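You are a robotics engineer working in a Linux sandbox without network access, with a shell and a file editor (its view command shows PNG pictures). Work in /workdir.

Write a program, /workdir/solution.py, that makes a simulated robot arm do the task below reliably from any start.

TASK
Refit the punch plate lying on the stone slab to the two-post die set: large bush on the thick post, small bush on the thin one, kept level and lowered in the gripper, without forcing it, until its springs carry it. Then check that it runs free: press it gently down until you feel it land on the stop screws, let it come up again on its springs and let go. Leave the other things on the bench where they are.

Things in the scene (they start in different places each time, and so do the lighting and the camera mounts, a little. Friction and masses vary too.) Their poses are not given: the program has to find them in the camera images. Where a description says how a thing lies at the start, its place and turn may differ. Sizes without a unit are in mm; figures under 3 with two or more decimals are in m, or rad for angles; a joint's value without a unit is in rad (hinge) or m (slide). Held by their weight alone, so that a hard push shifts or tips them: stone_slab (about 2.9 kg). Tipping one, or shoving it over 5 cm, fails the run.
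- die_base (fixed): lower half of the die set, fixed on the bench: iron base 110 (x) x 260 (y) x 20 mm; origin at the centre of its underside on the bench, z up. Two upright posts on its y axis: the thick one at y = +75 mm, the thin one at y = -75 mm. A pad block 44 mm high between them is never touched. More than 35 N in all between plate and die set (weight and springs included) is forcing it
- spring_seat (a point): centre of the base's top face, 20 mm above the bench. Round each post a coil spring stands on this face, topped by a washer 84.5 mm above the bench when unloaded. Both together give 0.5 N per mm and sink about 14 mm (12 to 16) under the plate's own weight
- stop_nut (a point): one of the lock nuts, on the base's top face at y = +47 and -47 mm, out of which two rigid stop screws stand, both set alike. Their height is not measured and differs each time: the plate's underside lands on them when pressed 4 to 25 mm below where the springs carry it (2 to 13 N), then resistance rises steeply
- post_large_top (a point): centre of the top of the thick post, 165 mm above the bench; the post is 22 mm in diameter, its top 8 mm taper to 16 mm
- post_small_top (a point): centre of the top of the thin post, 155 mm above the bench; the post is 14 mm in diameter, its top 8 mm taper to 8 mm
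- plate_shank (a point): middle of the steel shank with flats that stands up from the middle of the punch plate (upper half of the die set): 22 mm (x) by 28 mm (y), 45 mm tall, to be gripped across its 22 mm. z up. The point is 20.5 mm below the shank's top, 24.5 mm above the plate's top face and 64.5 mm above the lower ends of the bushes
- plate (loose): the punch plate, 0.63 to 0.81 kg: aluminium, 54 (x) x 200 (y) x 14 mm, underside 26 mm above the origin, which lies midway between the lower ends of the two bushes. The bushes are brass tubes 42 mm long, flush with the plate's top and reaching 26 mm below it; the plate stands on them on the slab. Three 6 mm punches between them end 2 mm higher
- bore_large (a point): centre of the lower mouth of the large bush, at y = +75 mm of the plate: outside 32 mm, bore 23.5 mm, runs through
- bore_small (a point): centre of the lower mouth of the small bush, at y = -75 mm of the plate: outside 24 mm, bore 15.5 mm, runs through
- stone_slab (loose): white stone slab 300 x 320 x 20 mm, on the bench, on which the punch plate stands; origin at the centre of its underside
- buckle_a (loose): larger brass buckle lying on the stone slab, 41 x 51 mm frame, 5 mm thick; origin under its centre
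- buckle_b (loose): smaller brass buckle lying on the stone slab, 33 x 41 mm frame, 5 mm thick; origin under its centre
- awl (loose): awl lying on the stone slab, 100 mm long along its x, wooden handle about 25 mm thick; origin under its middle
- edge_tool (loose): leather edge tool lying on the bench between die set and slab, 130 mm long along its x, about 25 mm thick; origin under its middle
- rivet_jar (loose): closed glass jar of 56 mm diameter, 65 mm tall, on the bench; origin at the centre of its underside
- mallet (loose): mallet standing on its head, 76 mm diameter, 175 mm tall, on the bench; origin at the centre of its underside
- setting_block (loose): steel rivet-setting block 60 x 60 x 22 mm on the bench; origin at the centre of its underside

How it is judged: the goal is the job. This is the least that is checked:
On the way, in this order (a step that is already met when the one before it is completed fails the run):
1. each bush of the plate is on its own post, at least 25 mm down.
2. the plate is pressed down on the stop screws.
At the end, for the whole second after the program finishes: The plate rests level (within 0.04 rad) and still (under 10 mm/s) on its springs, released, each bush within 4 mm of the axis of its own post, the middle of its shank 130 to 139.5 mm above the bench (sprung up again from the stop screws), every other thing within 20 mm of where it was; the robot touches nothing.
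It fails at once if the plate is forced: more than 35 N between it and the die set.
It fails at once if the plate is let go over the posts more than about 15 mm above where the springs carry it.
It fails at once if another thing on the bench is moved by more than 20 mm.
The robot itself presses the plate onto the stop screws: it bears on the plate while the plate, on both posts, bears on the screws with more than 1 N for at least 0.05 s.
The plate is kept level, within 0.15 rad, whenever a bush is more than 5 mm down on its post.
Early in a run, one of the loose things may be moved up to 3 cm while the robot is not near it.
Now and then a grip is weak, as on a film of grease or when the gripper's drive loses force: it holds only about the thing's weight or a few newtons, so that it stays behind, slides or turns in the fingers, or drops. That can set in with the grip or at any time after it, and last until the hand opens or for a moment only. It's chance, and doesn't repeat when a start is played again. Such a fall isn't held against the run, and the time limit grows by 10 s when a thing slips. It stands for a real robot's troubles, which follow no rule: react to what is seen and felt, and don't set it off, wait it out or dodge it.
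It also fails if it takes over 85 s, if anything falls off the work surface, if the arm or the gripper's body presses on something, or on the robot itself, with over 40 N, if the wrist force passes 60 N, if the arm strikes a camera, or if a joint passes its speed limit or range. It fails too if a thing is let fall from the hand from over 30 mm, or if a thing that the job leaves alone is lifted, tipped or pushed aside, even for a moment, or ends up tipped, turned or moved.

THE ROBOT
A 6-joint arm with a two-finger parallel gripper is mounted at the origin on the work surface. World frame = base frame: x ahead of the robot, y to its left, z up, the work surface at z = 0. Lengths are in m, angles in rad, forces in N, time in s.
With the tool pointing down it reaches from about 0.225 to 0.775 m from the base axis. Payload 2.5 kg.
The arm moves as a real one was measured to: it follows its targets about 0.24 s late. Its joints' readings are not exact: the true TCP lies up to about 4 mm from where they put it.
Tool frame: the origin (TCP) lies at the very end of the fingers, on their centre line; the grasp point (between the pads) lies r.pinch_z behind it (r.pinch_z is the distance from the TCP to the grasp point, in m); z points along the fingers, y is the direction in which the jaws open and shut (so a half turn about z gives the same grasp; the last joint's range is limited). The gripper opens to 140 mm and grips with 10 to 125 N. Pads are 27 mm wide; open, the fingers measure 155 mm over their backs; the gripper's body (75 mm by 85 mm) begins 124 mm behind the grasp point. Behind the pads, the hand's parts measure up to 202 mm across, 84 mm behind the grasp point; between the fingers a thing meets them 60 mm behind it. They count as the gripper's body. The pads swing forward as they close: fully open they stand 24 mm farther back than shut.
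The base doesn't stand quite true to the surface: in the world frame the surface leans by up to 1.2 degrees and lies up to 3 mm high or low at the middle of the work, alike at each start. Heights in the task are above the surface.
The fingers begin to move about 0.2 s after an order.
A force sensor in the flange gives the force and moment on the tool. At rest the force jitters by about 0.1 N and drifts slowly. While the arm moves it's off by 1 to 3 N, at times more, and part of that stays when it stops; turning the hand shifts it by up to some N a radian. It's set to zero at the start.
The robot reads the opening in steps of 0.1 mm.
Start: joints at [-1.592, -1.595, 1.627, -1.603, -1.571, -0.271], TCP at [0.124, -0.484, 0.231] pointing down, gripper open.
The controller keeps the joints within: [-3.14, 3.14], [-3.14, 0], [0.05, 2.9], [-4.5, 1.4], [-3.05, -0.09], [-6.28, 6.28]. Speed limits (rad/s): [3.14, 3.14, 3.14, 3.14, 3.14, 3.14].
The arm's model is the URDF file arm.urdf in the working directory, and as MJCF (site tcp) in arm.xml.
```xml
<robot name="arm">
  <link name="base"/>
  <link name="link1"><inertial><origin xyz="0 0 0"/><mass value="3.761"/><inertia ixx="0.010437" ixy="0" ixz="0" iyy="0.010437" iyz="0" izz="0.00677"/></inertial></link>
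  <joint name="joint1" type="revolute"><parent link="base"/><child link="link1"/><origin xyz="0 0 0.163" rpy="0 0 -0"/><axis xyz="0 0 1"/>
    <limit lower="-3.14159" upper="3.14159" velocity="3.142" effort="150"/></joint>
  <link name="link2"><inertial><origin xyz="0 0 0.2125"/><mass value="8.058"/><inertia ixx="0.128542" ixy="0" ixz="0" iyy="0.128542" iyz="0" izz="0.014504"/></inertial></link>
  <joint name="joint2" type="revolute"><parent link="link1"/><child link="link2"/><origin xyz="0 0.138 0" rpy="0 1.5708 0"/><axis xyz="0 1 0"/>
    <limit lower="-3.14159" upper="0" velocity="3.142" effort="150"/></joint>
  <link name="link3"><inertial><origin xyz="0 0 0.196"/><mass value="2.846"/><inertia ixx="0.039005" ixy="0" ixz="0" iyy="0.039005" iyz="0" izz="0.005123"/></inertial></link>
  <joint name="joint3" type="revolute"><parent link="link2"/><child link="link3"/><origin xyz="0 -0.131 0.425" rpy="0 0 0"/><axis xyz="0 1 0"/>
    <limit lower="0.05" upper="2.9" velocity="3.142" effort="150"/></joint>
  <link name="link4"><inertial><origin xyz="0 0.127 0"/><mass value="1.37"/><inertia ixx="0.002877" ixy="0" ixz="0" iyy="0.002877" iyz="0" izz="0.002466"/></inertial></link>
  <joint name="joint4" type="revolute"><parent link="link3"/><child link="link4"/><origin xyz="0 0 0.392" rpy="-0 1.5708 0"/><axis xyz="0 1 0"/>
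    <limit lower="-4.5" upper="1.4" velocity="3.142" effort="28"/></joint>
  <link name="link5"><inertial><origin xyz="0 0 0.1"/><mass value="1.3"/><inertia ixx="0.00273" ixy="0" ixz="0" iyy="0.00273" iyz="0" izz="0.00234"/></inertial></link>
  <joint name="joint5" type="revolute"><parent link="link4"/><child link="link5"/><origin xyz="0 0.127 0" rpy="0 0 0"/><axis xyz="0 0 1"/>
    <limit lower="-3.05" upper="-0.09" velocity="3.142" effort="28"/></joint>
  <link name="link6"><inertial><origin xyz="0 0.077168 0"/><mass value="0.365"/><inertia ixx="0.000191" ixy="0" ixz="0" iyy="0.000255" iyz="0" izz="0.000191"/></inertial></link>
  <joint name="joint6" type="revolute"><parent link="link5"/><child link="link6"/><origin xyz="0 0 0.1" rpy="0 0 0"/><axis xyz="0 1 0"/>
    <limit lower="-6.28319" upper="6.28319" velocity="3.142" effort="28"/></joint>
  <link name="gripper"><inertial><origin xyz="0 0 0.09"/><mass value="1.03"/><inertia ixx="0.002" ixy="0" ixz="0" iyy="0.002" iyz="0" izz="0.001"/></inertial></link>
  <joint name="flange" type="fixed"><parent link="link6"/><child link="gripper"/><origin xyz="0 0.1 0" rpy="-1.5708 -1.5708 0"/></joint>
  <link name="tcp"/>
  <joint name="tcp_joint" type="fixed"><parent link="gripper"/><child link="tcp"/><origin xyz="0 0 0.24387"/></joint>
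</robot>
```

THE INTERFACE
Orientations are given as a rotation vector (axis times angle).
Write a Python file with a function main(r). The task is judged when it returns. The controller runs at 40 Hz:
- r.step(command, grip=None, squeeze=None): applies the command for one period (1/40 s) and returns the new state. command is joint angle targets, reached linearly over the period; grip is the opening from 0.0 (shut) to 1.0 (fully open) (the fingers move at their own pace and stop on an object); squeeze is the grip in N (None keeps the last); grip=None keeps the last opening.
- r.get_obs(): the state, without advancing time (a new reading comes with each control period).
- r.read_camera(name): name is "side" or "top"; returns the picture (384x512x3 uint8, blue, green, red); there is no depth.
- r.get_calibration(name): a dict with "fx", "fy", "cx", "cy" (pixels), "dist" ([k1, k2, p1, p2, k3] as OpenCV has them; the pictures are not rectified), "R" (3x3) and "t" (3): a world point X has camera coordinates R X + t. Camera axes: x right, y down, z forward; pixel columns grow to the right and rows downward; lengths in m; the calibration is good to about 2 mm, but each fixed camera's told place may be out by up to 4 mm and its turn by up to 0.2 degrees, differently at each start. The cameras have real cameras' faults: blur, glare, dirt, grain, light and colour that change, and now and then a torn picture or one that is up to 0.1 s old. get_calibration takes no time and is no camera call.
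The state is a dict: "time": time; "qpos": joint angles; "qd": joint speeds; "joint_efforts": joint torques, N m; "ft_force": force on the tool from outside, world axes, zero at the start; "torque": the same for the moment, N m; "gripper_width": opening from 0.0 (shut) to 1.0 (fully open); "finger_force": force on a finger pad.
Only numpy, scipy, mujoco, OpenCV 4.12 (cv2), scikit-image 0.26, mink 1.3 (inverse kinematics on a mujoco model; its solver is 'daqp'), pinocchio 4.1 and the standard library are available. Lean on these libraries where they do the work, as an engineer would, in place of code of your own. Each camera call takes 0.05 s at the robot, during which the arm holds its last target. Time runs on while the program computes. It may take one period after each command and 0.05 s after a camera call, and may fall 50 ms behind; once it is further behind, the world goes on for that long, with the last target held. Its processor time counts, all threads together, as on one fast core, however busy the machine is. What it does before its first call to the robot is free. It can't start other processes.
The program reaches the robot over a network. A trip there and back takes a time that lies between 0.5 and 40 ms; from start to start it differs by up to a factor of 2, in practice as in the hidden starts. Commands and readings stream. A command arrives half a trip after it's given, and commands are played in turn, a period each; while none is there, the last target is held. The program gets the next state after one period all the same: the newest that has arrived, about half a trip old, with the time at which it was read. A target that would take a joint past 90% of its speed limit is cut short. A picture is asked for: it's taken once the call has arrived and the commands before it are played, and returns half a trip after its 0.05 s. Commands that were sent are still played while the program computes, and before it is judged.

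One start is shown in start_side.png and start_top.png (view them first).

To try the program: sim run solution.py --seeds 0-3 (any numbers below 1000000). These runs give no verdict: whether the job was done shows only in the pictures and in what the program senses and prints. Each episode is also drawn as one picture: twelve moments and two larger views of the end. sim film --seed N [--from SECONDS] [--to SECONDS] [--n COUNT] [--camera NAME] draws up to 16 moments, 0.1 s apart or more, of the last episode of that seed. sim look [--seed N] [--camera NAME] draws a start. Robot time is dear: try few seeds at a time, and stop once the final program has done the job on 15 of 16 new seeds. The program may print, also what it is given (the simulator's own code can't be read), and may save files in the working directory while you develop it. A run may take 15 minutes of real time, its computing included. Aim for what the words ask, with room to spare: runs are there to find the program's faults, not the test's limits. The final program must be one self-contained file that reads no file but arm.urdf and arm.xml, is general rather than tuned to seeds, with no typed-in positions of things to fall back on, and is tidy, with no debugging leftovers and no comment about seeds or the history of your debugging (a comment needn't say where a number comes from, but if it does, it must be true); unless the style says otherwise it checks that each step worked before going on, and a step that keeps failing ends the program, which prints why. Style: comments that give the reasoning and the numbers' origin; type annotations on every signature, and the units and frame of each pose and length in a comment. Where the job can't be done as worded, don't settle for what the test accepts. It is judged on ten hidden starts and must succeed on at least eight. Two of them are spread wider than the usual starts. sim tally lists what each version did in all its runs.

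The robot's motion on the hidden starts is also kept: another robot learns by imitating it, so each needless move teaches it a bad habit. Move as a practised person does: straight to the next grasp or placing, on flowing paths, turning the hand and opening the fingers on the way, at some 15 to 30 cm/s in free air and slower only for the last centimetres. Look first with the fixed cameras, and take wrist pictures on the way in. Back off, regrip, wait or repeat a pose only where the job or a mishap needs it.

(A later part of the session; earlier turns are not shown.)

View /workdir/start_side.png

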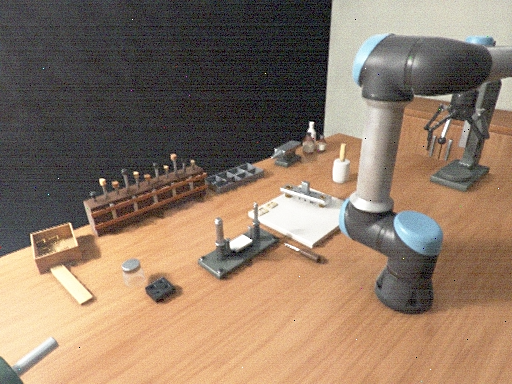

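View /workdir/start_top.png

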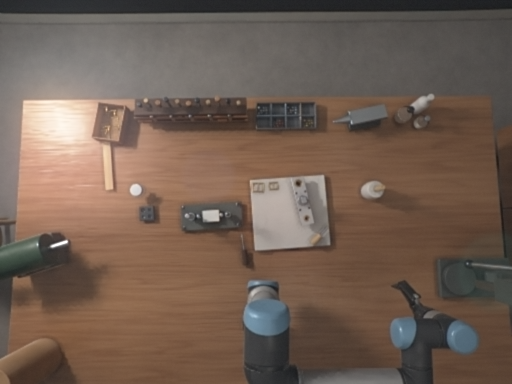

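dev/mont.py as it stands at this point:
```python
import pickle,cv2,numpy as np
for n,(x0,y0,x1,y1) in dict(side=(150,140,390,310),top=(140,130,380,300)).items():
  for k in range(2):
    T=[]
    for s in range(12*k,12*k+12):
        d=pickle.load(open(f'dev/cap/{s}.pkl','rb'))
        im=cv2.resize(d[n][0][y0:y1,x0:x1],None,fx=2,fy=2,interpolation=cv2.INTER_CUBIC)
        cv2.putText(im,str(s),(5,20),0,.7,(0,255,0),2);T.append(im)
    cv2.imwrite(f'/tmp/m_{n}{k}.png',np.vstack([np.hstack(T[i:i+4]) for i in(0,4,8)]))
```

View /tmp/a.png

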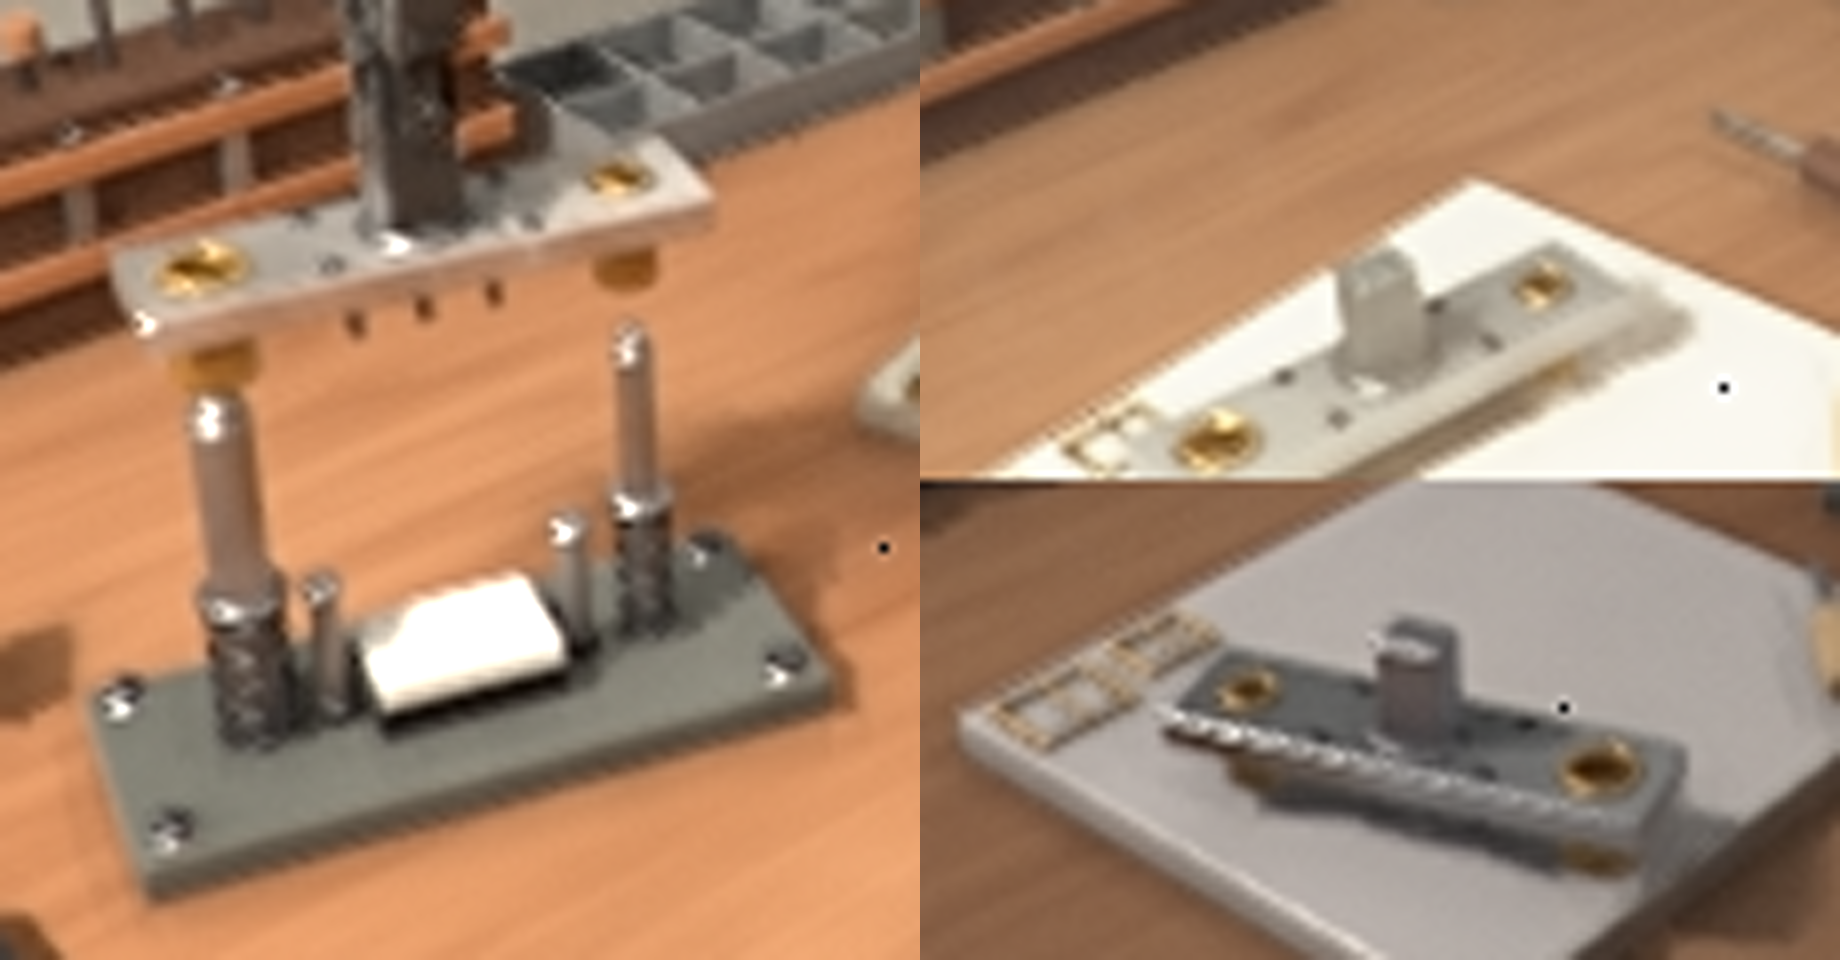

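```bash
cd /workdir; cat > dev/p1_vision.py <<'E'
"""Refit the punch plate to its two-post die set and check that it runs free.

The fixed cameras find the parts by fitting their outlines.  One Kalman filter
holds the parts' poses together with the errors of the cameras, of the joint
readings and of the bench's lean, so that a last side view of the plate above
the posts tells how it lies against them to about a millimetre.  From there on
the hand goes by feel.

Units are m, rad, N and s.  A pose is a 4 x 4 matrix; a twist is a shift and a
rotation vector (6 numbers).  Frames:
  world  the arm's base frame;
  bench  the work surface (z = 0), which leans a little in the world;
  die    origin under the middle of the die set, thick post towards +y;
  plate  origin midway between the bushes' lower ends, large bush towards +y;
  hand   the TCP: z along the fingers, jaws along y.
"""
from __future__ import annotations

from dataclasses import dataclass
from typing import Any, Callable, Iterator

import cv2
import mink
import mujoco
import numpy as np
from scipy.spatial import cKDTree

Array = np.ndarray
cv2.setNumThreads(1)  # The time of all threads is charged, so more of them gain nothing.

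# Sizes from the task's description, m.
POST_Y = 0.075         # posts and bushes, either side of the middle (die and plate frames)
THICK_TOP = 0.165      # top of the thick post (bench frame)
THIN_TOP = 0.155       # top of the thin post (bench frame)
TAPER = 0.008          # length of the posts' tapers
WASHER_TOP = 0.0845    # top of the unloaded springs (bench frame)
SLAB_TOP = 0.020       # top of the stone slab (bench frame)
PLATE_TOP = 0.040      # top face of the plate (plate frame)
SHANK_MIDDLE = 0.0645  # where the shank is gripped (plate frame)
SPRING_RATE = 500.0    # both springs together, N/m

UP = np.array([0.0, 0.0, 1.0])


class Failure(Exception):
    """A step that cannot be completed; the message says why."""


# ----------------------------------------------------------------- geometry

def from_twist(twist: Array) -> Array:
    """The pose with the twist's shift (m) and rotation vector (rad)."""
    pose = np.eye(4)
    pose[:3, :3] = cv2.Rodrigues(np.array(twist[3:], float))[0]
    pose[:3, 3] = twist[:3]
    return pose


def to_twist(pose: Array) -> Array:
    """The inverse of from_twist, for turns short of half a turn."""
    turn = pose[:3, :3]
    axis = 0.5 * np.array([turn[2, 1] - turn[1, 2], turn[0, 2] - turn[2, 0], turn[1, 0] - turn[0, 1]])
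    angle = np.arctan2(np.linalg.norm(axis), 0.5 * (np.trace(turn) - 1))
    return np.concatenate([pose[:3, 3], axis / np.sinc(angle / np.pi)])


def placed(x: float = 0.0, y: float = 0.0, z: float = 0.0, yaw: float = 0.0) -> Array:
    """The upright pose at (x, y, z) (m), turned by yaw (rad) about z."""
    return from_twist(np.array([x, y, z, 0.0, 0.0, yaw]))


def between(a: Array, b: Array) -> Array:
    """Pose b in the frame of pose a."""
    return np.linalg.solve(a, b)


def transform(pose: Array, points: Array) -> Array:
    """Points (..., 3) of the pose's own frame in the frame in which the pose is given."""
    return points @ pose[:3, :3].T + pose[:3, 3]


def unit(vectors: Array) -> Array:
    """Vectors (..., n) scaled to length 1."""
    return vectors / (np.linalg.norm(vectors, axis=-1, keepdims=True) + 1e-12)


def slopes(function: Callable[[Array], Array], at: Array) -> Array:
    """The function's Jacobian by forward differences; the last axis is the argument's."""
    value, step = function(at), 1e-5
    return np.stack([(function(at + step * e) - value) / step for e in np.eye(len(at))], axis=-1)


# ------------------------------------------------------------------ cameras

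class Camera:
    """A fixed camera, with the calibration that it is told to have."""

    def __init__(self, name: str, calibration: dict[str, Any]) -> None:
        self.name = name
        self.calibration = calibration
        self.eye = -np.asarray(calibration["R"]).T @ calibration["t"]  # world frame, m

    def project(self, points: Array) -> Array:
        """Pixels (..., 2) of world points (..., 3).

        cv2.projectPoints would always compute its Jacobian too, which costs too much time here.
        """
        c = self.calibration
        k1, k2, p1, p2, k3 = c["dist"]
        local = points @ np.asarray(c["R"]).T + c["t"]
        x, y = local[..., 0] / local[..., 2], local[..., 1] / local[..., 2]
        r2 = x * x + y * y
        gain = 1 + r2 * (k1 + r2 * (k2 + r2 * k3))
        u = x * gain + 2 * p1 * x * y + p2 * (r2 + 2 * x * x)
        v = y * gain + 2 * p2 * x * y + p1 * (r2 + 2 * y * y)
        return np.stack([c["fx"] * u + c["cx"], c["fy"] * v + c["cy"]], axis=-1)


@dataclass
class View:
    """A picture (float; blue, green, red) and the joint readings (rad) that go with it."""

    camera: Camera
    image: Array
    joints: Array


def sample(image: Array, pixels: Array, method: int = cv2.INTER_LINEAR) -> Array:
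    """The image's values at pixels (n, ..., 2), as (n, ..., channels)."""
    grid = np.ascontiguousarray(pixels, np.float32).reshape(len(pixels), -1, 2)
    values = cv2.remap(image, grid, None, method, borderMode=cv2.BORDER_REPLICATE)
    return values.reshape(*pixels.shape[:-1], -1)


def opponent(image: Array) -> Array:
    """Brightness, red against blue, and green against both.

    Colour is weighted up: it marks where one material ends, while brightness also
    changes at every shadow and highlight.
    """
    mix = np.array([[1 / 3, 1 / 3, 1 / 3], [-1.3, 0.0, 1.3], [-1.0, 2.0, -1.0]], np.float32)
    return cv2.transform(image, mix)


# --------------------------------------------- first search in the top view

MAP_STEP = 0.004  # m, about one pixel of the top camera
MAP_X = np.arange(0.10, 0.90, MAP_STEP)   # the bench within the arm's reach, world frame, m
MAP_Y = np.arange(-0.70, 0.70, MAP_STEP)


def bench_map(view: View, height: float) -> Array:
    """The picture as it lies on the level plane at a height (world frame, m), over MAP_X, MAP_Y."""
    x, y = np.meshgrid(MAP_X, MAP_Y, indexing="ij")
    return sample(view.image, view.camera.project(np.stack([x, y, np.full_like(x, height)], -1)))


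def blobs(image: Array, size: float, count: int) -> Array:
    """Places (x, y; world frame, m) of the map's brightest spots of about that radius (m)."""
    sigma = 0.7 * size / MAP_STEP
    spot = cv2.GaussianBlur(image, (0, 0), sigma) - cv2.GaussianBlur(image, (0, 0), 1.8 * sigma)
    # Against the contrast nearby, so that a spot washed out by glare still counts.
    rank = spot / np.sqrt(cv2.blur(spot * spot, (41, 41)) + 1.0)
    i, j = np.nonzero((spot == cv2.dilate(spot, np.ones((5, 5)))) & (spot > 0))
    best = np.argsort(-rank[i, j])[:count]
    return np.column_stack([MAP_X[i[best]], MAP_Y[j[best]]])


def best_match(image: Array, places: Array, points: Array, pattern: Array) -> tuple[Array, float]:
    """The place (x, y, yaw; world frame) where the map correlates best with a pattern, and how well.

    The pattern holds a value for each of the points (n, 2; part's frame, m) and each channel.
    """
    pattern = (pattern - pattern.mean(0)) / np.linalg.norm(pattern - pattern.mean(0), axis=0)

    def scores(tries: Array) -> Array:
        cos, sin = np.cos(tries[:, 2:]), np.sin(tries[:, 2:])
        x = tries[:, :1] + cos * points[:, 0] - sin * points[:, 1]
        y = tries[:, 1:2] + sin * points[:, 0] + cos * points[:, 1]
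        seen = sample(image, np.stack([y - MAP_Y[0], x - MAP_X[0]], -1) / MAP_STEP)
        seen = np.ascontiguousarray(seen.transpose(0, 2, 1))
        return np.einsum("nck,kc->n", unit(seen - seen.mean(2, keepdims=True)), pattern) / pattern.shape[1]

    nudges = np.stack(np.meshgrid(*[(-1, 0, 1)] * 3), -1).reshape(-1, 3) * [0.003, 0.003, 0.04]
    places = places[np.argsort(-scores(places))[:6]]
    for scale in (1.0, 1.0, 0.5, 0.25):
        tries = places[:, None] + scale * nudges
        fits = scores(tries.reshape(-1, 3)).reshape(len(places), -1)
        places = tries[np.arange(len(places)), fits.argmax(1)]
    return places[fits.max(1).argmax()], float(fits.max())


def grid_points(half_x: float, half_y: float, step: float) -> tuple[Array, Array]:
    """x and y (m) of a grid centred on a rectangle."""
    x, y = np.meshgrid(*(np.linspace(-h, h, round(2 * h / step) + 1) for h in (half_x, half_y)))
    return x.ravel(), y.ravel()


def find_die(view: View) -> tuple[Array, float]:
    """The die set's rough place (x, y, yaw; world frame), but for a half turn, and the match.

    It shows as a white pad on a dark base, both less red than the wood round them.
    """
    image = bench_map(view, 0.03)
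    bright = image.mean(2)
    red = (image[..., 2] - image[..., 0]) / (bright + 10)
    x, y = grid_points(0.072, 0.144, 0.008)
    base = (abs(x) < 0.055) & (abs(y) < 0.130)
    pad = (abs(x) < 0.025) & (abs(y) < 0.035)
    places = np.array([(*spot, yaw) for spot in blobs(bright, 0.025, 30)
                       for yaw in np.arange(-np.pi / 2, np.pi / 2, 0.15)])
    return best_match(np.dstack([bright, red]), places, np.column_stack([x, y]),
                      np.column_stack([3.0 * pad - base, -1.0 * base]))


def find_plate(view: View, floor: float) -> tuple[Array, float]:
    """The rough place (x, y, yaw; world frame) of the plate standing on a floor (m), and the match.

    Its top face shows two dark bores in brass rings, of unequal size, and four screw heads.
    """
    image = bench_map(view, floor + PLATE_TOP)
    blue = np.ascontiguousarray(image[..., 0])
    yellow = (image[..., 1] + image[..., 2]) / 2 - blue
    spots = blobs(-blue, 0.010, 200)
    pairs = cKDTree(spots).query_pairs(2 * POST_Y + 0.010, output_type="ndarray")
    pairs = np.vstack([pairs, pairs[:, ::-1]])
    large, small = spots[pairs[:, 0]], spots[pairs[:, 1]]
    span = large - small
    places = np.column_stack([(large + small) / 2, np.arctan2(-span[:, 0], span[:, 1])])
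    places = places[np.linalg.norm(span, axis=1) > 2 * POST_Y - 0.010]
    if not len(places):
        return np.zeros(3), 0.0

    x, y = grid_points(0.021, 0.095, 0.0035)
    x, y = x[abs(y) > 0.026], y[abs(y) > 0.026]  # The shank's look changes too much with the light.

    def disc(across: Array, along: Array, radius: float) -> Array:
        return 1 / (1 + np.exp((np.hypot(across, along) - radius) / 0.002))  # with the camera's blur

    brass = disc(x, y - POST_Y, 0.016) + disc(x, y + POST_Y, 0.012)
    bores = disc(x, y - POST_Y, 0.01175) + disc(x, y + POST_Y, 0.00775)
    screws = disc(abs(x) - 0.019, abs(y) - 0.035, 0.0035)  # measured in the top view
    return best_match(np.dstack([blue, yellow / (image.mean(2) + 10)]), places, np.column_stack([x, y]),
                      np.column_stack([-(brass + bores + 1.5 * screws), brass]))


# ------------------------------------------------------------- outline fits

@dataclass(frozen=True)
class Shape:
    """What the cameras see of a part, in its own frame, m."""

    boxes: tuple[tuple[float, ...], ...]  # half x, half y, bottom, top; centred on the z axis
    rods: tuple[tuple[float, ...], ...]   # y, bottom, top, radius at the bottom, radius at the top
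    rims: tuple[tuple[float, ...], ...]   # y, z, radius, and the half that is an outline: +1 far, -1 near
    rings: tuple[tuple[float, ...], ...]  # y, z, radius of brass let into a face


# The pad's white top is measured in the pictures; the rest is from the task's description.
DIE = Shape(
    boxes=((0.055, 0.130, 0.0, 0.020), (0.025, 0.035, 0.032, 0.044)),
    rods=((POST_Y, WASHER_TOP + 0.008, THICK_TOP - TAPER, 0.011, 0.011),
          (-POST_Y, WASHER_TOP + 0.008, THIN_TOP - TAPER, 0.007, 0.007),
          (POST_Y, THICK_TOP - TAPER, THICK_TOP, 0.011, 0.008),
          (-POST_Y, THIN_TOP - TAPER, THIN_TOP, 0.007, 0.004)),
    rims=((POST_Y, THICK_TOP, 0.008, 1), (-POST_Y, THIN_TOP, 0.004, 1)),
    rings=())
PLATE = Shape(
    boxes=((0.027, 0.100, 0.026, PLATE_TOP), (0.011, 0.014, PLATE_TOP + 0.006, 0.085)),
    rods=((POST_Y, 0.0, 0.026, 0.016, 0.016), (-POST_Y, 0.0, 0.026, 0.012, 0.012)),
    rims=((POST_Y, 0.0, 0.016, -1), (-POST_Y, 0.0, 0.012, -1)),
    rings=((POST_Y, PLATE_TOP, 0.016), (-POST_Y, PLATE_TOP, 0.012)))

PIECE_POINTS = 5  # points along each short piece of outline


def outline(shape: Shape, eye: Array) -> tuple[Array, Array]:
    """The outline seen from eye (part's frame, m) in pieces (n, PIECE_POINTS, 3), and which are brass rings."""
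    def shares(count: int) -> Array:
        return ((np.arange(count * PIECE_POINTS) + 0.5) / (count * PIECE_POINTS)).reshape(count, -1, 1)

    def line(a: Array, b: Array) -> Array:
        return a + (b - a) * shares(max(1, round(np.linalg.norm(b - a) / 0.016)))

    def arc(y: float, z: float, radius: float, middle: float, span: float, count: int) -> Array:
        angle = middle + span * (shares(count)[..., 0] - 0.5)
        return np.stack([radius * np.cos(angle), y + radius * np.sin(angle), np.full_like(angle, z)], -1)

    pieces = []
    for half_x, half_y, bottom, top in shape.boxes:
        bounds = np.array([[-half_x, -half_y, bottom], [half_x, half_y, top]])
        facing = np.array([eye < bounds[0], eye > bounds[1]])
        for along, (i, j) in enumerate(((1, 2), (0, 2), (0, 1))):
            for side_i, side_j in np.ndindex(2, 2):
                if facing[side_i, i] != facing[side_j, j]:  # between a face in sight and one out of it
                    ends = bounds.copy()
                    ends[:, i], ends[:, j] = bounds[side_i, i], bounds[side_j, j]
                    ends[:, along] += (0.003, -0.003)  # The corners are rounded.
                    pieces.append(line(*ends))
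    for y, bottom, top, lower, upper in shape.rods:
        across = unit(np.array([y - eye[1], eye[0], 0.0]))
        for side in (across, -across):
            pieces.append(line([0, y, bottom] + lower * side, [0, y, top] + upper * side))
    for y, z, radius, half in shape.rims:
        pieces.append(arc(y, z, radius, np.arctan2(half * (y - eye[1]), -half * eye[0]), 2.2, 3))
    plain = sum(map(len, pieces))
    pieces += [arc(y, z, radius, 0.0, 2 * np.pi, 10) for y, z, radius in shape.rings]
    pieces = np.concatenate(pieces)

    # Walk from each piece towards the eye and drop it if that leads through the part.
    middle = pieces[:, PIECE_POINTS // 2, None]
    x, y, z = np.moveaxis(middle + unit(eye - middle) * np.arange(0.003, 0.13, 0.004)[:, None], -1, 0)
    hidden = np.zeros(x.shape, bool)
    for half_x, half_y, bottom, top in shape.boxes:
        hidden |= (abs(x) < half_x - 0.001) & (abs(y) < half_y - 0.001) & (z > bottom) & (z < top - 0.001)
    for rod_y, bottom, top, _, upper in shape.rods:
        hidden |= (np.hypot(x, y - rod_y) < upper - 0.001) & (z > bottom) & (z < top)
    shown = ~hidden.any(1)
    return pieces[shown], (np.arange(len(pieces)) >= plain)[shown]


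class OutlineFit:
    """Fits a part's outline to one picture.  Twists are in the part's frame, from a given pose."""

    EDGE_SIGMA = 0.45  # px, scatter of one piece of outline about the true edge

    def __init__(self, view: View, shape: Shape, pose: Array, screens: Array) -> None:
        """pose: where the camera should see the part; screens: spheres (x, y, z, radius) that may hide it.

        Both are in the world frame, m.
        """
        self.camera, self.pose = view.camera, pose
        pieces, brass = outline(shape, transform(np.linalg.inv(pose), self.camera.eye))
        world = transform(pose, pieces)
        pixels = self.camera.project(world)
        rays = unit(world[:, PIECE_POINTS // 2] - self.camera.eye)
        centres = screens[:, :3] - self.camera.eye
        depth = rays @ centres.T
        behind = (((centres ** 2).sum(1) - depth ** 2 < screens[:, 3] ** 2)
                  & (depth < np.linalg.norm(world[:, 0] - self.camera.eye, axis=1)[:, None])).any(1)
        inside = ((pixels > 3) & (pixels < np.array(view.image.shape[1::-1]) - 4)).all((1, 2))
        length = np.linalg.norm(pixels[:, -1] - pixels[:, 0], axis=1)
        # A rod seen end on has no sides to speak of, and brass rings are small but telling.
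        keep = ~behind & inside & (brass | (length > 0.9))
        self.share_in_sight = float((~behind & inside).mean())
        self.pieces = pieces[keep]
        self.weight = np.clip(length[keep] / 3, 0.5, 1.0)
        # A ring's bore and highlights outshine its outer edge, so only colour counts there.
        self.channels = np.where(brass[keep, None], [0.0, 1.0, 1.0], 1.0).astype(np.float32)
        colours = cv2.GaussianBlur(opponent(view.image), (5, 5), 0.6)
        self.gradients = [cv2.Sobel(colours, -1, 1 - k, k, ksize=1, scale=0.5) for k in (0, 1)]

    def pixels(self, twist: Array) -> Array:
        """Where the pieces' points appear, (n, PIECE_POINTS, 2)."""
        return self.camera.project(transform(self.pose @ from_twist(twist), self.pieces))

    def linearised(self, twist: Array) -> tuple[Array, Array, Array]:
        """The pieces' pixels, their normals (n, 2) and the motion of their middles (n, 2, 6) per twist."""
        pixels = self.pixels(twist)
        normals = unit(pixels[:, -1] - pixels[:, 0])[:, ::-1] * [1, -1]
        return pixels, normals, slopes(lambda t: self.pixels(t).mean(1), twist)

    def strength(self, pixels: Array, normals: Array, method: int) -> Array:
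        """The colour gradient across each piece (n, tries), for its points (n, tries, points, 2)."""
        across = sum(sample(g, pixels, method).sum(2) * normals[:, k, None, None].astype(np.float32)
                     for k, g in enumerate(self.gradients)) / pixels.shape[2]
        return np.sqrt(np.einsum("ntc,nc->nt", across * across, self.channels))

    def search(self, spread: Array) -> tuple[Array, float]:
        """The twist that lays most outline on edges, within the covariance spread, and its score (0 to 1)."""
        pixels, normals, motion = self.linearised(np.zeros(6))
        root = np.linalg.cholesky(spread)
        # A grid over the three ways in which the outline may have moved most in the picture.
        _, reach, ways = np.linalg.svd(motion.reshape(-1, 6) @ root / np.sqrt(len(pixels)), full_matrices=False)
        counts = np.minimum(np.round(3 * reach[:3] / 1.1), (14, 12, 4)).astype(int)
        axes = [np.linspace(-3, 3, 2 * n + 1) * (n > 0) for n in counts]
        grid = np.stack(np.meshgrid(*axes), -1).reshape(-1, 3)
        grid = grid[np.linalg.norm(grid, axis=1) <= 3.01]
        twists = grid @ ways[:3] @ root.T
        shifts = (motion @ twists.T).transpose(0, 2, 1).astype(np.float32)
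        points = pixels[:, None, 1::2].astype(np.float32) + shifts[:, :, None]
        strength = self.strength(points, normals, cv2.INTER_LINEAR)
        # Saturating, so that a few glaring edges cannot outvote many faint ones.
        level = strength.mean() + 1.0
        score = self.weight @ (strength / (strength + level)) / self.weight.sum()
        best = np.argmax(score - 0.004 * (grid ** 2).sum(1))
        return twists[best], float(score[best])

    def refine(self, twist: Array, spread: Array) -> tuple[Array, Array, float]:
        """Robust least squares from a twist: the twist, its covariance and the share of pieces on an edge."""
        prior = np.linalg.inv(spread)
        for window in (2.0, 1.5, 1.25):  # px, how far from a piece its edge is looked for
            pixels, normals, motion = self.linearised(twist)
            offsets = np.arange(-window - 0.25, window + 0.3, 0.25)
            points = pixels[:, None] + offsets[:, None, None] * normals[:, None, None]
            profile = self.strength(points, normals, cv2.INTER_CUBIC)
            before, here, after = profile[:, :-2], profile[:, 1:-1], profile[:, 2:]
            peaks = here * ((here >= before) & (here > after))
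            pick = np.arange(len(peaks)), np.argmax(peaks * np.exp(-0.5 * (offsets[1:-1] / window) ** 2), 1)
            bend = np.minimum(before[pick] - 2 * here[pick] + after[pick], -1e-6)
            found = offsets[1:-1][pick[1]] + 0.125 * np.clip((before[pick] - after[pick]) / bend, -1, 1)
            clear = peaks[pick] ** 2 / (peaks[pick] ** 2 + 0.25 * np.median(peaks[pick]) ** 2 + 4.0)
            jacobian = np.einsum("nk,nkj->nj", normals, motion)
            step = np.zeros(6)
            for _ in range(4):
                miss = (found - jacobian @ step) / self.EDGE_SIGMA
                weight = self.weight * clear / (1 + (miss / 1.5) ** 2) / self.EDGE_SIGMA ** 2
                covariance = np.linalg.inv(jacobian.T * weight @ jacobian + prior)
                step = covariance @ (jacobian.T * weight @ found - prior @ twist)
            twist = twist + step
        self.dbg = (self.pixels(twist), normals, found - jacobian @ step, clear)
        return twist, covariance, float(np.average(clear * (abs(miss) < 1.3), weights=self.weight))


# --------------------------------------------------------------- kinematics

class Kinematics:
    """The arm's model."""

    def __init__(self) -> None:
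        self.model = mujoco.MjModel.from_xml_path("arm.xml")
        self.data = mujoco.MjData(self.model)
        self.configuration = mink.Configuration(self.model)
        self.task = mink.FrameTask("tcp", "site", position_cost=1.0, orientation_cost=0.5)
        self.limits = [mink.ConfigurationLimit(self.model)]

    def hand(self, joints: Array) -> Array:
        """The hand's pose in the world frame."""
        self.data.qpos[:] = joints
        mujoco.mj_kinematics(self.model, self.data)
        pose = np.eye(4)
        pose[:3, :3], pose[:3, 3] = self.data.site_xmat[0].reshape(3, 3), self.data.site_xpos[0]
        return pose

    def joints(self, hand: Array, near: Array) -> Array:
        """The joint angles nearest to near that give the hand a pose (world frame)."""
        self.configuration.update(near)
        self.task.set_target(mink.SE3.from_matrix(hand))
        for _ in range(30):
            if np.linalg.norm(self.task.compute_error(self.configuration)) < 1e-5:
                return self.configuration.q.copy()
            step = mink.solve_ik(self.configuration, [self.task], 1.0, "daqp", limits=self.limits)
            self.configuration.integrate_inplace(step * min(1.0, 0.4 / abs(step).max()), 1.0)
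        raise Failure(f"the arm cannot reach {hand[:3, 3].round(3)}")

    def screens(self, joints: Array) -> Array:
        """Spheres (x, y, z, radius; world frame, m) that cover the arm and the fingers."""
        hand = self.hand(joints)
        link, axes = self.data.xpos, self.data.xmat.reshape(-1, 3, 3)
        elbow = link[2] + 0.425 * axes[2][:, 2]
        wrist = link[4] + 0.127 * axes[4][:, 1]
        # The radii are judged from the pictures.
        limbs = [(link[0], link[1], 0.075), (link[1], link[2] + 0.02 * axes[2][:, 1], 0.075),
                 (link[2], elbow, 0.062), (elbow, link[3], 0.068), (link[3], link[4], 0.05),
                 (link[4], wrist, 0.055), (wrist, link[6], 0.055), (link[6], link[7], 0.052),
                 (link[7], transform(hand, -0.13 * UP), 0.048)]
        for side in (-1, 1):
            knuckle = transform(hand, np.array([0.0, side * 0.045, -0.10]))
            limbs.append((knuckle, transform(hand, np.array([0.0, side * 0.02, -0.012])), 0.02))
        return np.vstack([np.column_stack([np.linspace(a, b, 9), np.full(9, radius)]) for a, b, radius in limbs])


# ------------------------------------------------------------------- belief

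class Belief:
    """A Kalman filter over the parts' poses and over the errors of what measures them."""

    CAMERA = {"top": slice(0, 6), "side": slice(6, 12)}  # twist about the camera's eye, world axes
    BENCH = slice(12, 15)   # height at BENCH_MIDDLE, and lean about x and y
    JOINTS = slice(15, 21)  # true angles less the readings
    PART = {"die": slice(21, 27), "plate": slice(27, 33)}  # twist from the part's anchor
    SHAPE = {"die": DIE, "plate": PLATE}
    BENCH_MIDDLE = np.array([0.5, 0.0, 0.0])  # world frame, m
    # What an outline fit gets wrong however many pieces it has (shadows, rounded edges).
    FIT_ERROR = np.diag(np.square([0.0006] * 3 + [0.008, 0.015, 0.004]))

    def __init__(self, kinematics: Kinematics, cameras: dict[str, Camera]) -> None:
        self.kinematics, self.cameras = kinematics, cameras
        self.state = np.zeros(33)
        # Standard deviations of roughly half the bounds that the task gives.
        sigma = np.ones(33)
        sigma[:12] = ([0.0025] * 3 + [0.002] * 3) * 2
        sigma[self.BENCH] = 0.002, 0.01, 0.01
        sigma[self.JOINTS] = 0.002
        self.covariance = np.diag(sigma ** 2)
        self.anchor = {"die": np.eye(4), "plate": np.eye(4)}  # bench frame; hand frame for a held plate
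        self.held = False

    def bench(self, state: Array) -> Array:
        """The bench frame in the world frame."""
        height, about_x, about_y = state[self.BENCH]
        pose = from_twist(np.array([0.0, 0.0, height, about_x, about_y, 0.0]))
        pose[:3, 3] += self.BENCH_MIDDLE - pose[:3, :3] @ self.BENCH_MIDDLE
        return pose

    def hand(self, state: Array, joints: Array) -> Array:
        """The hand's true pose (world frame) at these joint readings."""
        return self.kinematics.hand(joints + state[self.JOINTS])

    def part(self, state: Array, name: str, joints: Array) -> Array:
        """A part's true pose in the world frame."""
        carrier = self.hand(state, joints) if name == "plate" and self.held else self.bench(state)
        return carrier @ self.anchor[name] @ from_twist(state[self.PART[name]])

    def apparent(self, state: Array, name: str, view: View) -> Array:
        """A part's pose (world frame) as a camera with its told calibration shows it."""
        error, eye = from_twist(state[self.CAMERA[view.camera.name]]), view.camera.eye
        error[:3, 3] += eye - error[:3, :3] @ eye
        return error @ self.part(state, name, view.joints)

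    def put(self, name: str, anchor: Array, sigma: list[float]) -> None:
        """Start a part afresh at an anchor, with standard deviations for its twist."""
        index = self.PART[name]
        self.anchor[name] = anchor
        self.state[index] = 0.0
        self.covariance[index, :] = self.covariance[:, index] = 0.0
        self.covariance[index, index] = np.diag(np.square(sigma))

    def loosen(self, name: str, sigma: list[float]) -> None:
        """Allow for a part having moved by a twist with these standard deviations."""
        self.covariance[self.PART[name], self.PART[name]] += np.diag(np.square(sigma))

    def observe(self, name: str, view: View) -> float:
        """Fit a part in a view and learn from it if the fit is good; returns the share of edges that fit."""
        pose = self.apparent(self.state, name, view)
        fit = OutlineFit(view, self.SHAPE[name], pose, self.kinematics.screens(view.joints))
        if fit.share_in_sight < 0.3:
            return 0.0
        jacobian = slopes(lambda state: to_twist(between(pose, self.apparent(state, name, view))), self.state)
        spread = jacobian @ self.covariance @ jacobian.T + self.FIT_ERROR
        t0, sc = fit.search(spread)
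        twist, remaining, quality = fit.refine(t0, spread)
        self.dbg = fit, twist, sc, twist @ np.linalg.solve(spread, twist)
        if quality > 0.3:
            gain = self.covariance @ jacobian.T @ np.linalg.inv(spread)
            self.state = self.state + gain @ twist
            self.covariance = self.covariance - gain @ (spread - remaining) @ gain.T
        return quality
E
cat > dev/t1.py <<'E'
import sys,pickle,time; sys.path.insert(0,'dev')
from p1_vision import *
np.set_printoptions(precision=1,suppress=True,linewidth=200)
K=Kinematics(); q=np.array([-1.5923,-1.5945,1.6272,-1.6035,-1.5708,-0.2713])
def draw(view,fit,Z=5,W=100,H=70):
    px,n,res,cl=fit.dbg; c=((px.max((0,1))+px.min((0,1)))/2).round().astype(int)-[W//2,H//2]
    im=cv2.resize(view.image[c[1]:c[1]+H,c[0]:c[0]+W],None,fx=Z,fy=Z,interpolation=cv2.INTER_CUBIC); im=np.clip(im*200/np.percentile(im,97),0,255).astype('u1')
    for p,e,k in zip(px,res,cl):
        cv2.polylines(im,[(((p-c+.5)*Z-.5)*8).astype('i4')],False,(0,255,0) if abs(e)<.6 and k>.2 else (0,0,255),1,cv2.LINE_AA,3)
    return im
if __name__=='__main__':
  T=[];B=[]
  for s in range(24):
    d=pickle.load(open(f'dev/cap/{s}.pkl','rb')); cams={n:Camera(n,d['cal'][n]) for n in d['cal']}
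    V={n:View(cams[n],np.median(d[n][:3],0).astype('f4'),q) for n in cams}
    t=time.time(); D,sd=find_die(V['top']); t1=time.time(); P,sp=find_plate(V['top'],.02); t2=time.time()
    b=Belief(K,cams); b.put('die',placed(D[0],D[1],0,D[2]),[.005,.005,1e-4,1e-4,1e-4,.02]); b.put('plate',placed(P[0],P[1],.02,P[2]),[.005,.005,3e-4,1e-3,1e-3,.02])
    out='';row=[]
    for cn in('top','side'):
        for p in('die','plate'):
            Q=b.observe(p,V[cn]); out+=' | %.2f'%Q
            if Q: out+=' %.2f %4.1f'%b.dbg[2:]; row.append(draw(V[cn],b.dbg[0]))
            else: out+=' '*10; row.append(np.zeros((350,500,3),'u1'))
    T.append(np.hstack(row)); B.append(b.state[12:15])
    print('%2d %.2f %.2f'%(s,sd,sp),'t %.0f %.0f %.0f'%((t1-t)*1e3,(t2-t1)*1e3,(time.time()-t2)*1e3),out,b.state[12:15]*1e3,b.state[[21,22,26,27,28,32]]*1e3)
  print(np.mean(B,0)*1e3,np.std(B,0)*1e3)
  for k in range(4): cv2.imwrite(f'/tmp/f{k}.png',np.vstack(T[6*k:6*k+6]))
E
OMP_NUM_THREADS=1 python dev/t1.py
```

View /tmp/f0.png

```text
 0 0.78 0.92 t 40 15 62  | 0.57 0.56  0.3 | 0.60 0.49  0.7 | 0.72 0.61  4.9 | 0.66 0.51  2.5 [-1.8  1.3  3.6] [-0.5 -1.3 -1.6  1.  -4.3 -0.3]
 1 0.79 0.95 t 32 17 56  | 0.68 0.56  0.9 | 0.56 0.53  0.1 | 0.53 0.52  3.7 | 0.70 0.53  1.4 [-0.2 -1.3  2.3] [ 0.2 -2.  -1.3  1.1 -2.3  2.2]
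 2 0.82 0.88 t 28 15 55  | 0.62 0.59  0.3 | 0.55 0.52  0.3 | 0.66 0.59  4.4 | 0.57 0.51  0.6 [-0.6 -4.4 -3.6] [ 2.1  0.  -3.1  1.9 -1.2  6.6]
 3 0.81 0.93 t 26 14 55  | 0.63 0.56  1.7 | 0.53 0.49  0.2 | 0.55 0.53  2.0 | 0.60 0.51  1.2 [-0.8 -3.3 -5.9] [ 1.5  0.5 -5.3 -0.8  0.5 -6.2]
 4 0.82 0.92 t 24 16 59  | 0.60 0.58  0.2 | 0.56 0.54  1.0 | 0.63 0.58  3.5 | 0.60 0.48  4.6 [-0.7 -3.9  0.1] [ 3.6 -0.8  1.2 -1.1 -0.7 -1.8]
 5 0.78 0.82 t 34 15 54  | 0.71 0.57  1.1 | 0.51 0.53  0.1 | 0.60 0.56  0.7 | 0.67 0.54  2.7 [-0.8 -0.5 -3.2] [ 2.1 -0.7  4.8 -0.9  1.5  5.8]
 6 0.80 0.90 t 22 15 58  | 0.71 0.57  0.6 | 0.65 0.52  0.5 | 0.66 0.61  5.1 | 0.56 0.52  3.9 [-0.8 -6.2 -5.7] [ 3.3  1.1 -7.2 -1.3  1.6 -4.8]
 7 0.83 0.79 t 25 16 56  | 0.58 0.56  2.7 | 0.37 0.51  0.3 | 0.68 0.56  1.9 | 0.61 0.56  1.9 [-0.7 -3.6 -5.2] [ 1.5  1.  23.1  3.1  1.1  1.7]
 8 0.76 0.94 t 26 16 53  | 0.68 0.57  0.1 | 0.48 0.50  0.4 | 0.60 0.59  4.9 | 0.61 0.52  2.0 [-0.8 -5.7  3.9] [  1.5  -3.2   2.    1.8  -1.1 -10.6]
 9 0.79 0.86 t 24 14 59  | 0.69 0.57  2.0 | 0.38 0.50  0.4 | 0.65 0.57  2.3 | 0.59 0.51  3.0 [-2.8  3.1  1.9] [ 1.5  0.1 -1.5 -1.5  0.3  0.4]
10 0.82 0.92 t 23 15 50  | 0.72 0.57  0.5 | 0.48 0.50  0.8 | 0.65 0.58  2.5 | 0.40 0.51  4.1 [-1.2 -1.   4.2] [ 1.4  1.1 10.1 -3.1 -0.7 13.2]
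11 0.74 0.62 t 23 14 42  | 0.66 0.58  1.0 | 0.26 0.35  0.4 | 0.65 0.63  8.9 | 0.00           [-0.5 -2.7  0.3] [ 6.3  1.7 14.8  0.   0.   0. ]
12 0.77 0.91 t 22 13 57  | 0.68 0.57  1.2 | 0.48 0.49  0.2 | 0.59 0.54  1.9 | 0.66 0.52  2.4 [-1.1 -2.4 -0.3] [ 2.6  0.1 -7.4  1.8 -1.2 -0. ]
13 0.82 0.84 t 24 14 56  | 0.49 0.54  0.6 | 0.53 0.50  0.2 | 0.61 0.56  2.0 | 0.76 0.53  1.1 [-0.4 -2.   0.8] [-1.5  0.6 -2.3  0.7 -1.6  2.8]
14 0.80 0.90 t 23 14 56  | 0.66 0.54  1.7 | 0.61 0.53  0.3 | 0.62 0.55  2.0 | 0.67 0.52  1.4 [-1.1  2.8 -3.7] [ 2.5 -2.3  1.5 -2.  -1.1  5.2]
15 0.78 0.91 t 28 15 55  | 0.71 0.56  2.3 | 0.63 0.54  0.3 | 0.63 0.58  3.1 | 0.58 0.52  0.7 [-1.4 -5.3 -3.8] [ 1.9 -0.1  0.1 -0.9  1.1 -0.9]
16 0.79 0.91 t 22 16 55  | 0.62 0.56  2.2 | 0.45 0.51  0.3 | 0.59 0.58  4.5 | 0.52 0.49  1.9 [-0.4 -2.8 -2. ] [ 4.3 -0.2 19.7 -0.7  2.4 -0.8]
17 0.81 0.86 t 22 14 54  | 0.75 0.56  1.0 | 0.50 0.50  0.7 | 0.62 0.61  7.1 | 0.61 0.50  2.1 [ 0.3 -1.9 -2.1] [ 2.3 -1.6  4.5 -2.3  2.9  1.7]
18 0.80 0.88 t 25 17 56  | 0.53 0.58  0.6 | 0.41 0.48  0.3 | 0.66 0.57  1.8 | 0.56 0.52  0.6 [-0.7  1.8  0.1] [ 0.   1.7 -5.8  0.2  1.1 -2.2]
19 0.84 0.85 t 28 14 57  | 0.73 0.58  0.5 | 0.64 0.56  0.3 | 0.65 0.59  4.0 | 0.62 0.52  0.8 [ 0.2 -0.6 -3.2] [ 2.1 -1.6  2.3 -0.8  1.9 -4.9]
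20 0.80 0.84 t 25 15 54  | 0.72 0.57  0.9 | 0.63 0.51  0.3 | 0.55 0.55  2.8 | 0.65 0.54  1.2 [-0.   1.1  1.3] [ 2.6  1.3 -2.4 -2.2  1.6  7.7]
21 0.77 0.89 t 25 15 55  | 0.55 0.56  1.0 | 0.49 0.51  0.1 | 0.68 0.62 10.3 | 0.64 0.49  2.9 [-1.2  1.2  0.1] [ 0.4 -3.3  1.7 -3.5  0.3 -1.4]
22 0.80 0.81 t 23 15 59  | 0.70 0.57  0.4 | 0.47 0.51  0.9 | 0.60 0.56  1.9 | 0.63 0.50  2.5 [-0.9 -1.6  0.3] [ 0.1 -0.2 -3.   0.7 -2.1 -7.3]
23 0.81 0.85 t 24 16 54  | 0.72 0.56  0.7 | 0.43 0.49  4.2 | 0.72 0.60  4.1 | 0.68 0.54 22.3 [-1.2 -7.5  0.6] [ 3.7 -0.9  4.2 -4.7 -2.4  1.4]
[-0.8 -1.9 -0.8] [0.6 2.8 2.9]
```

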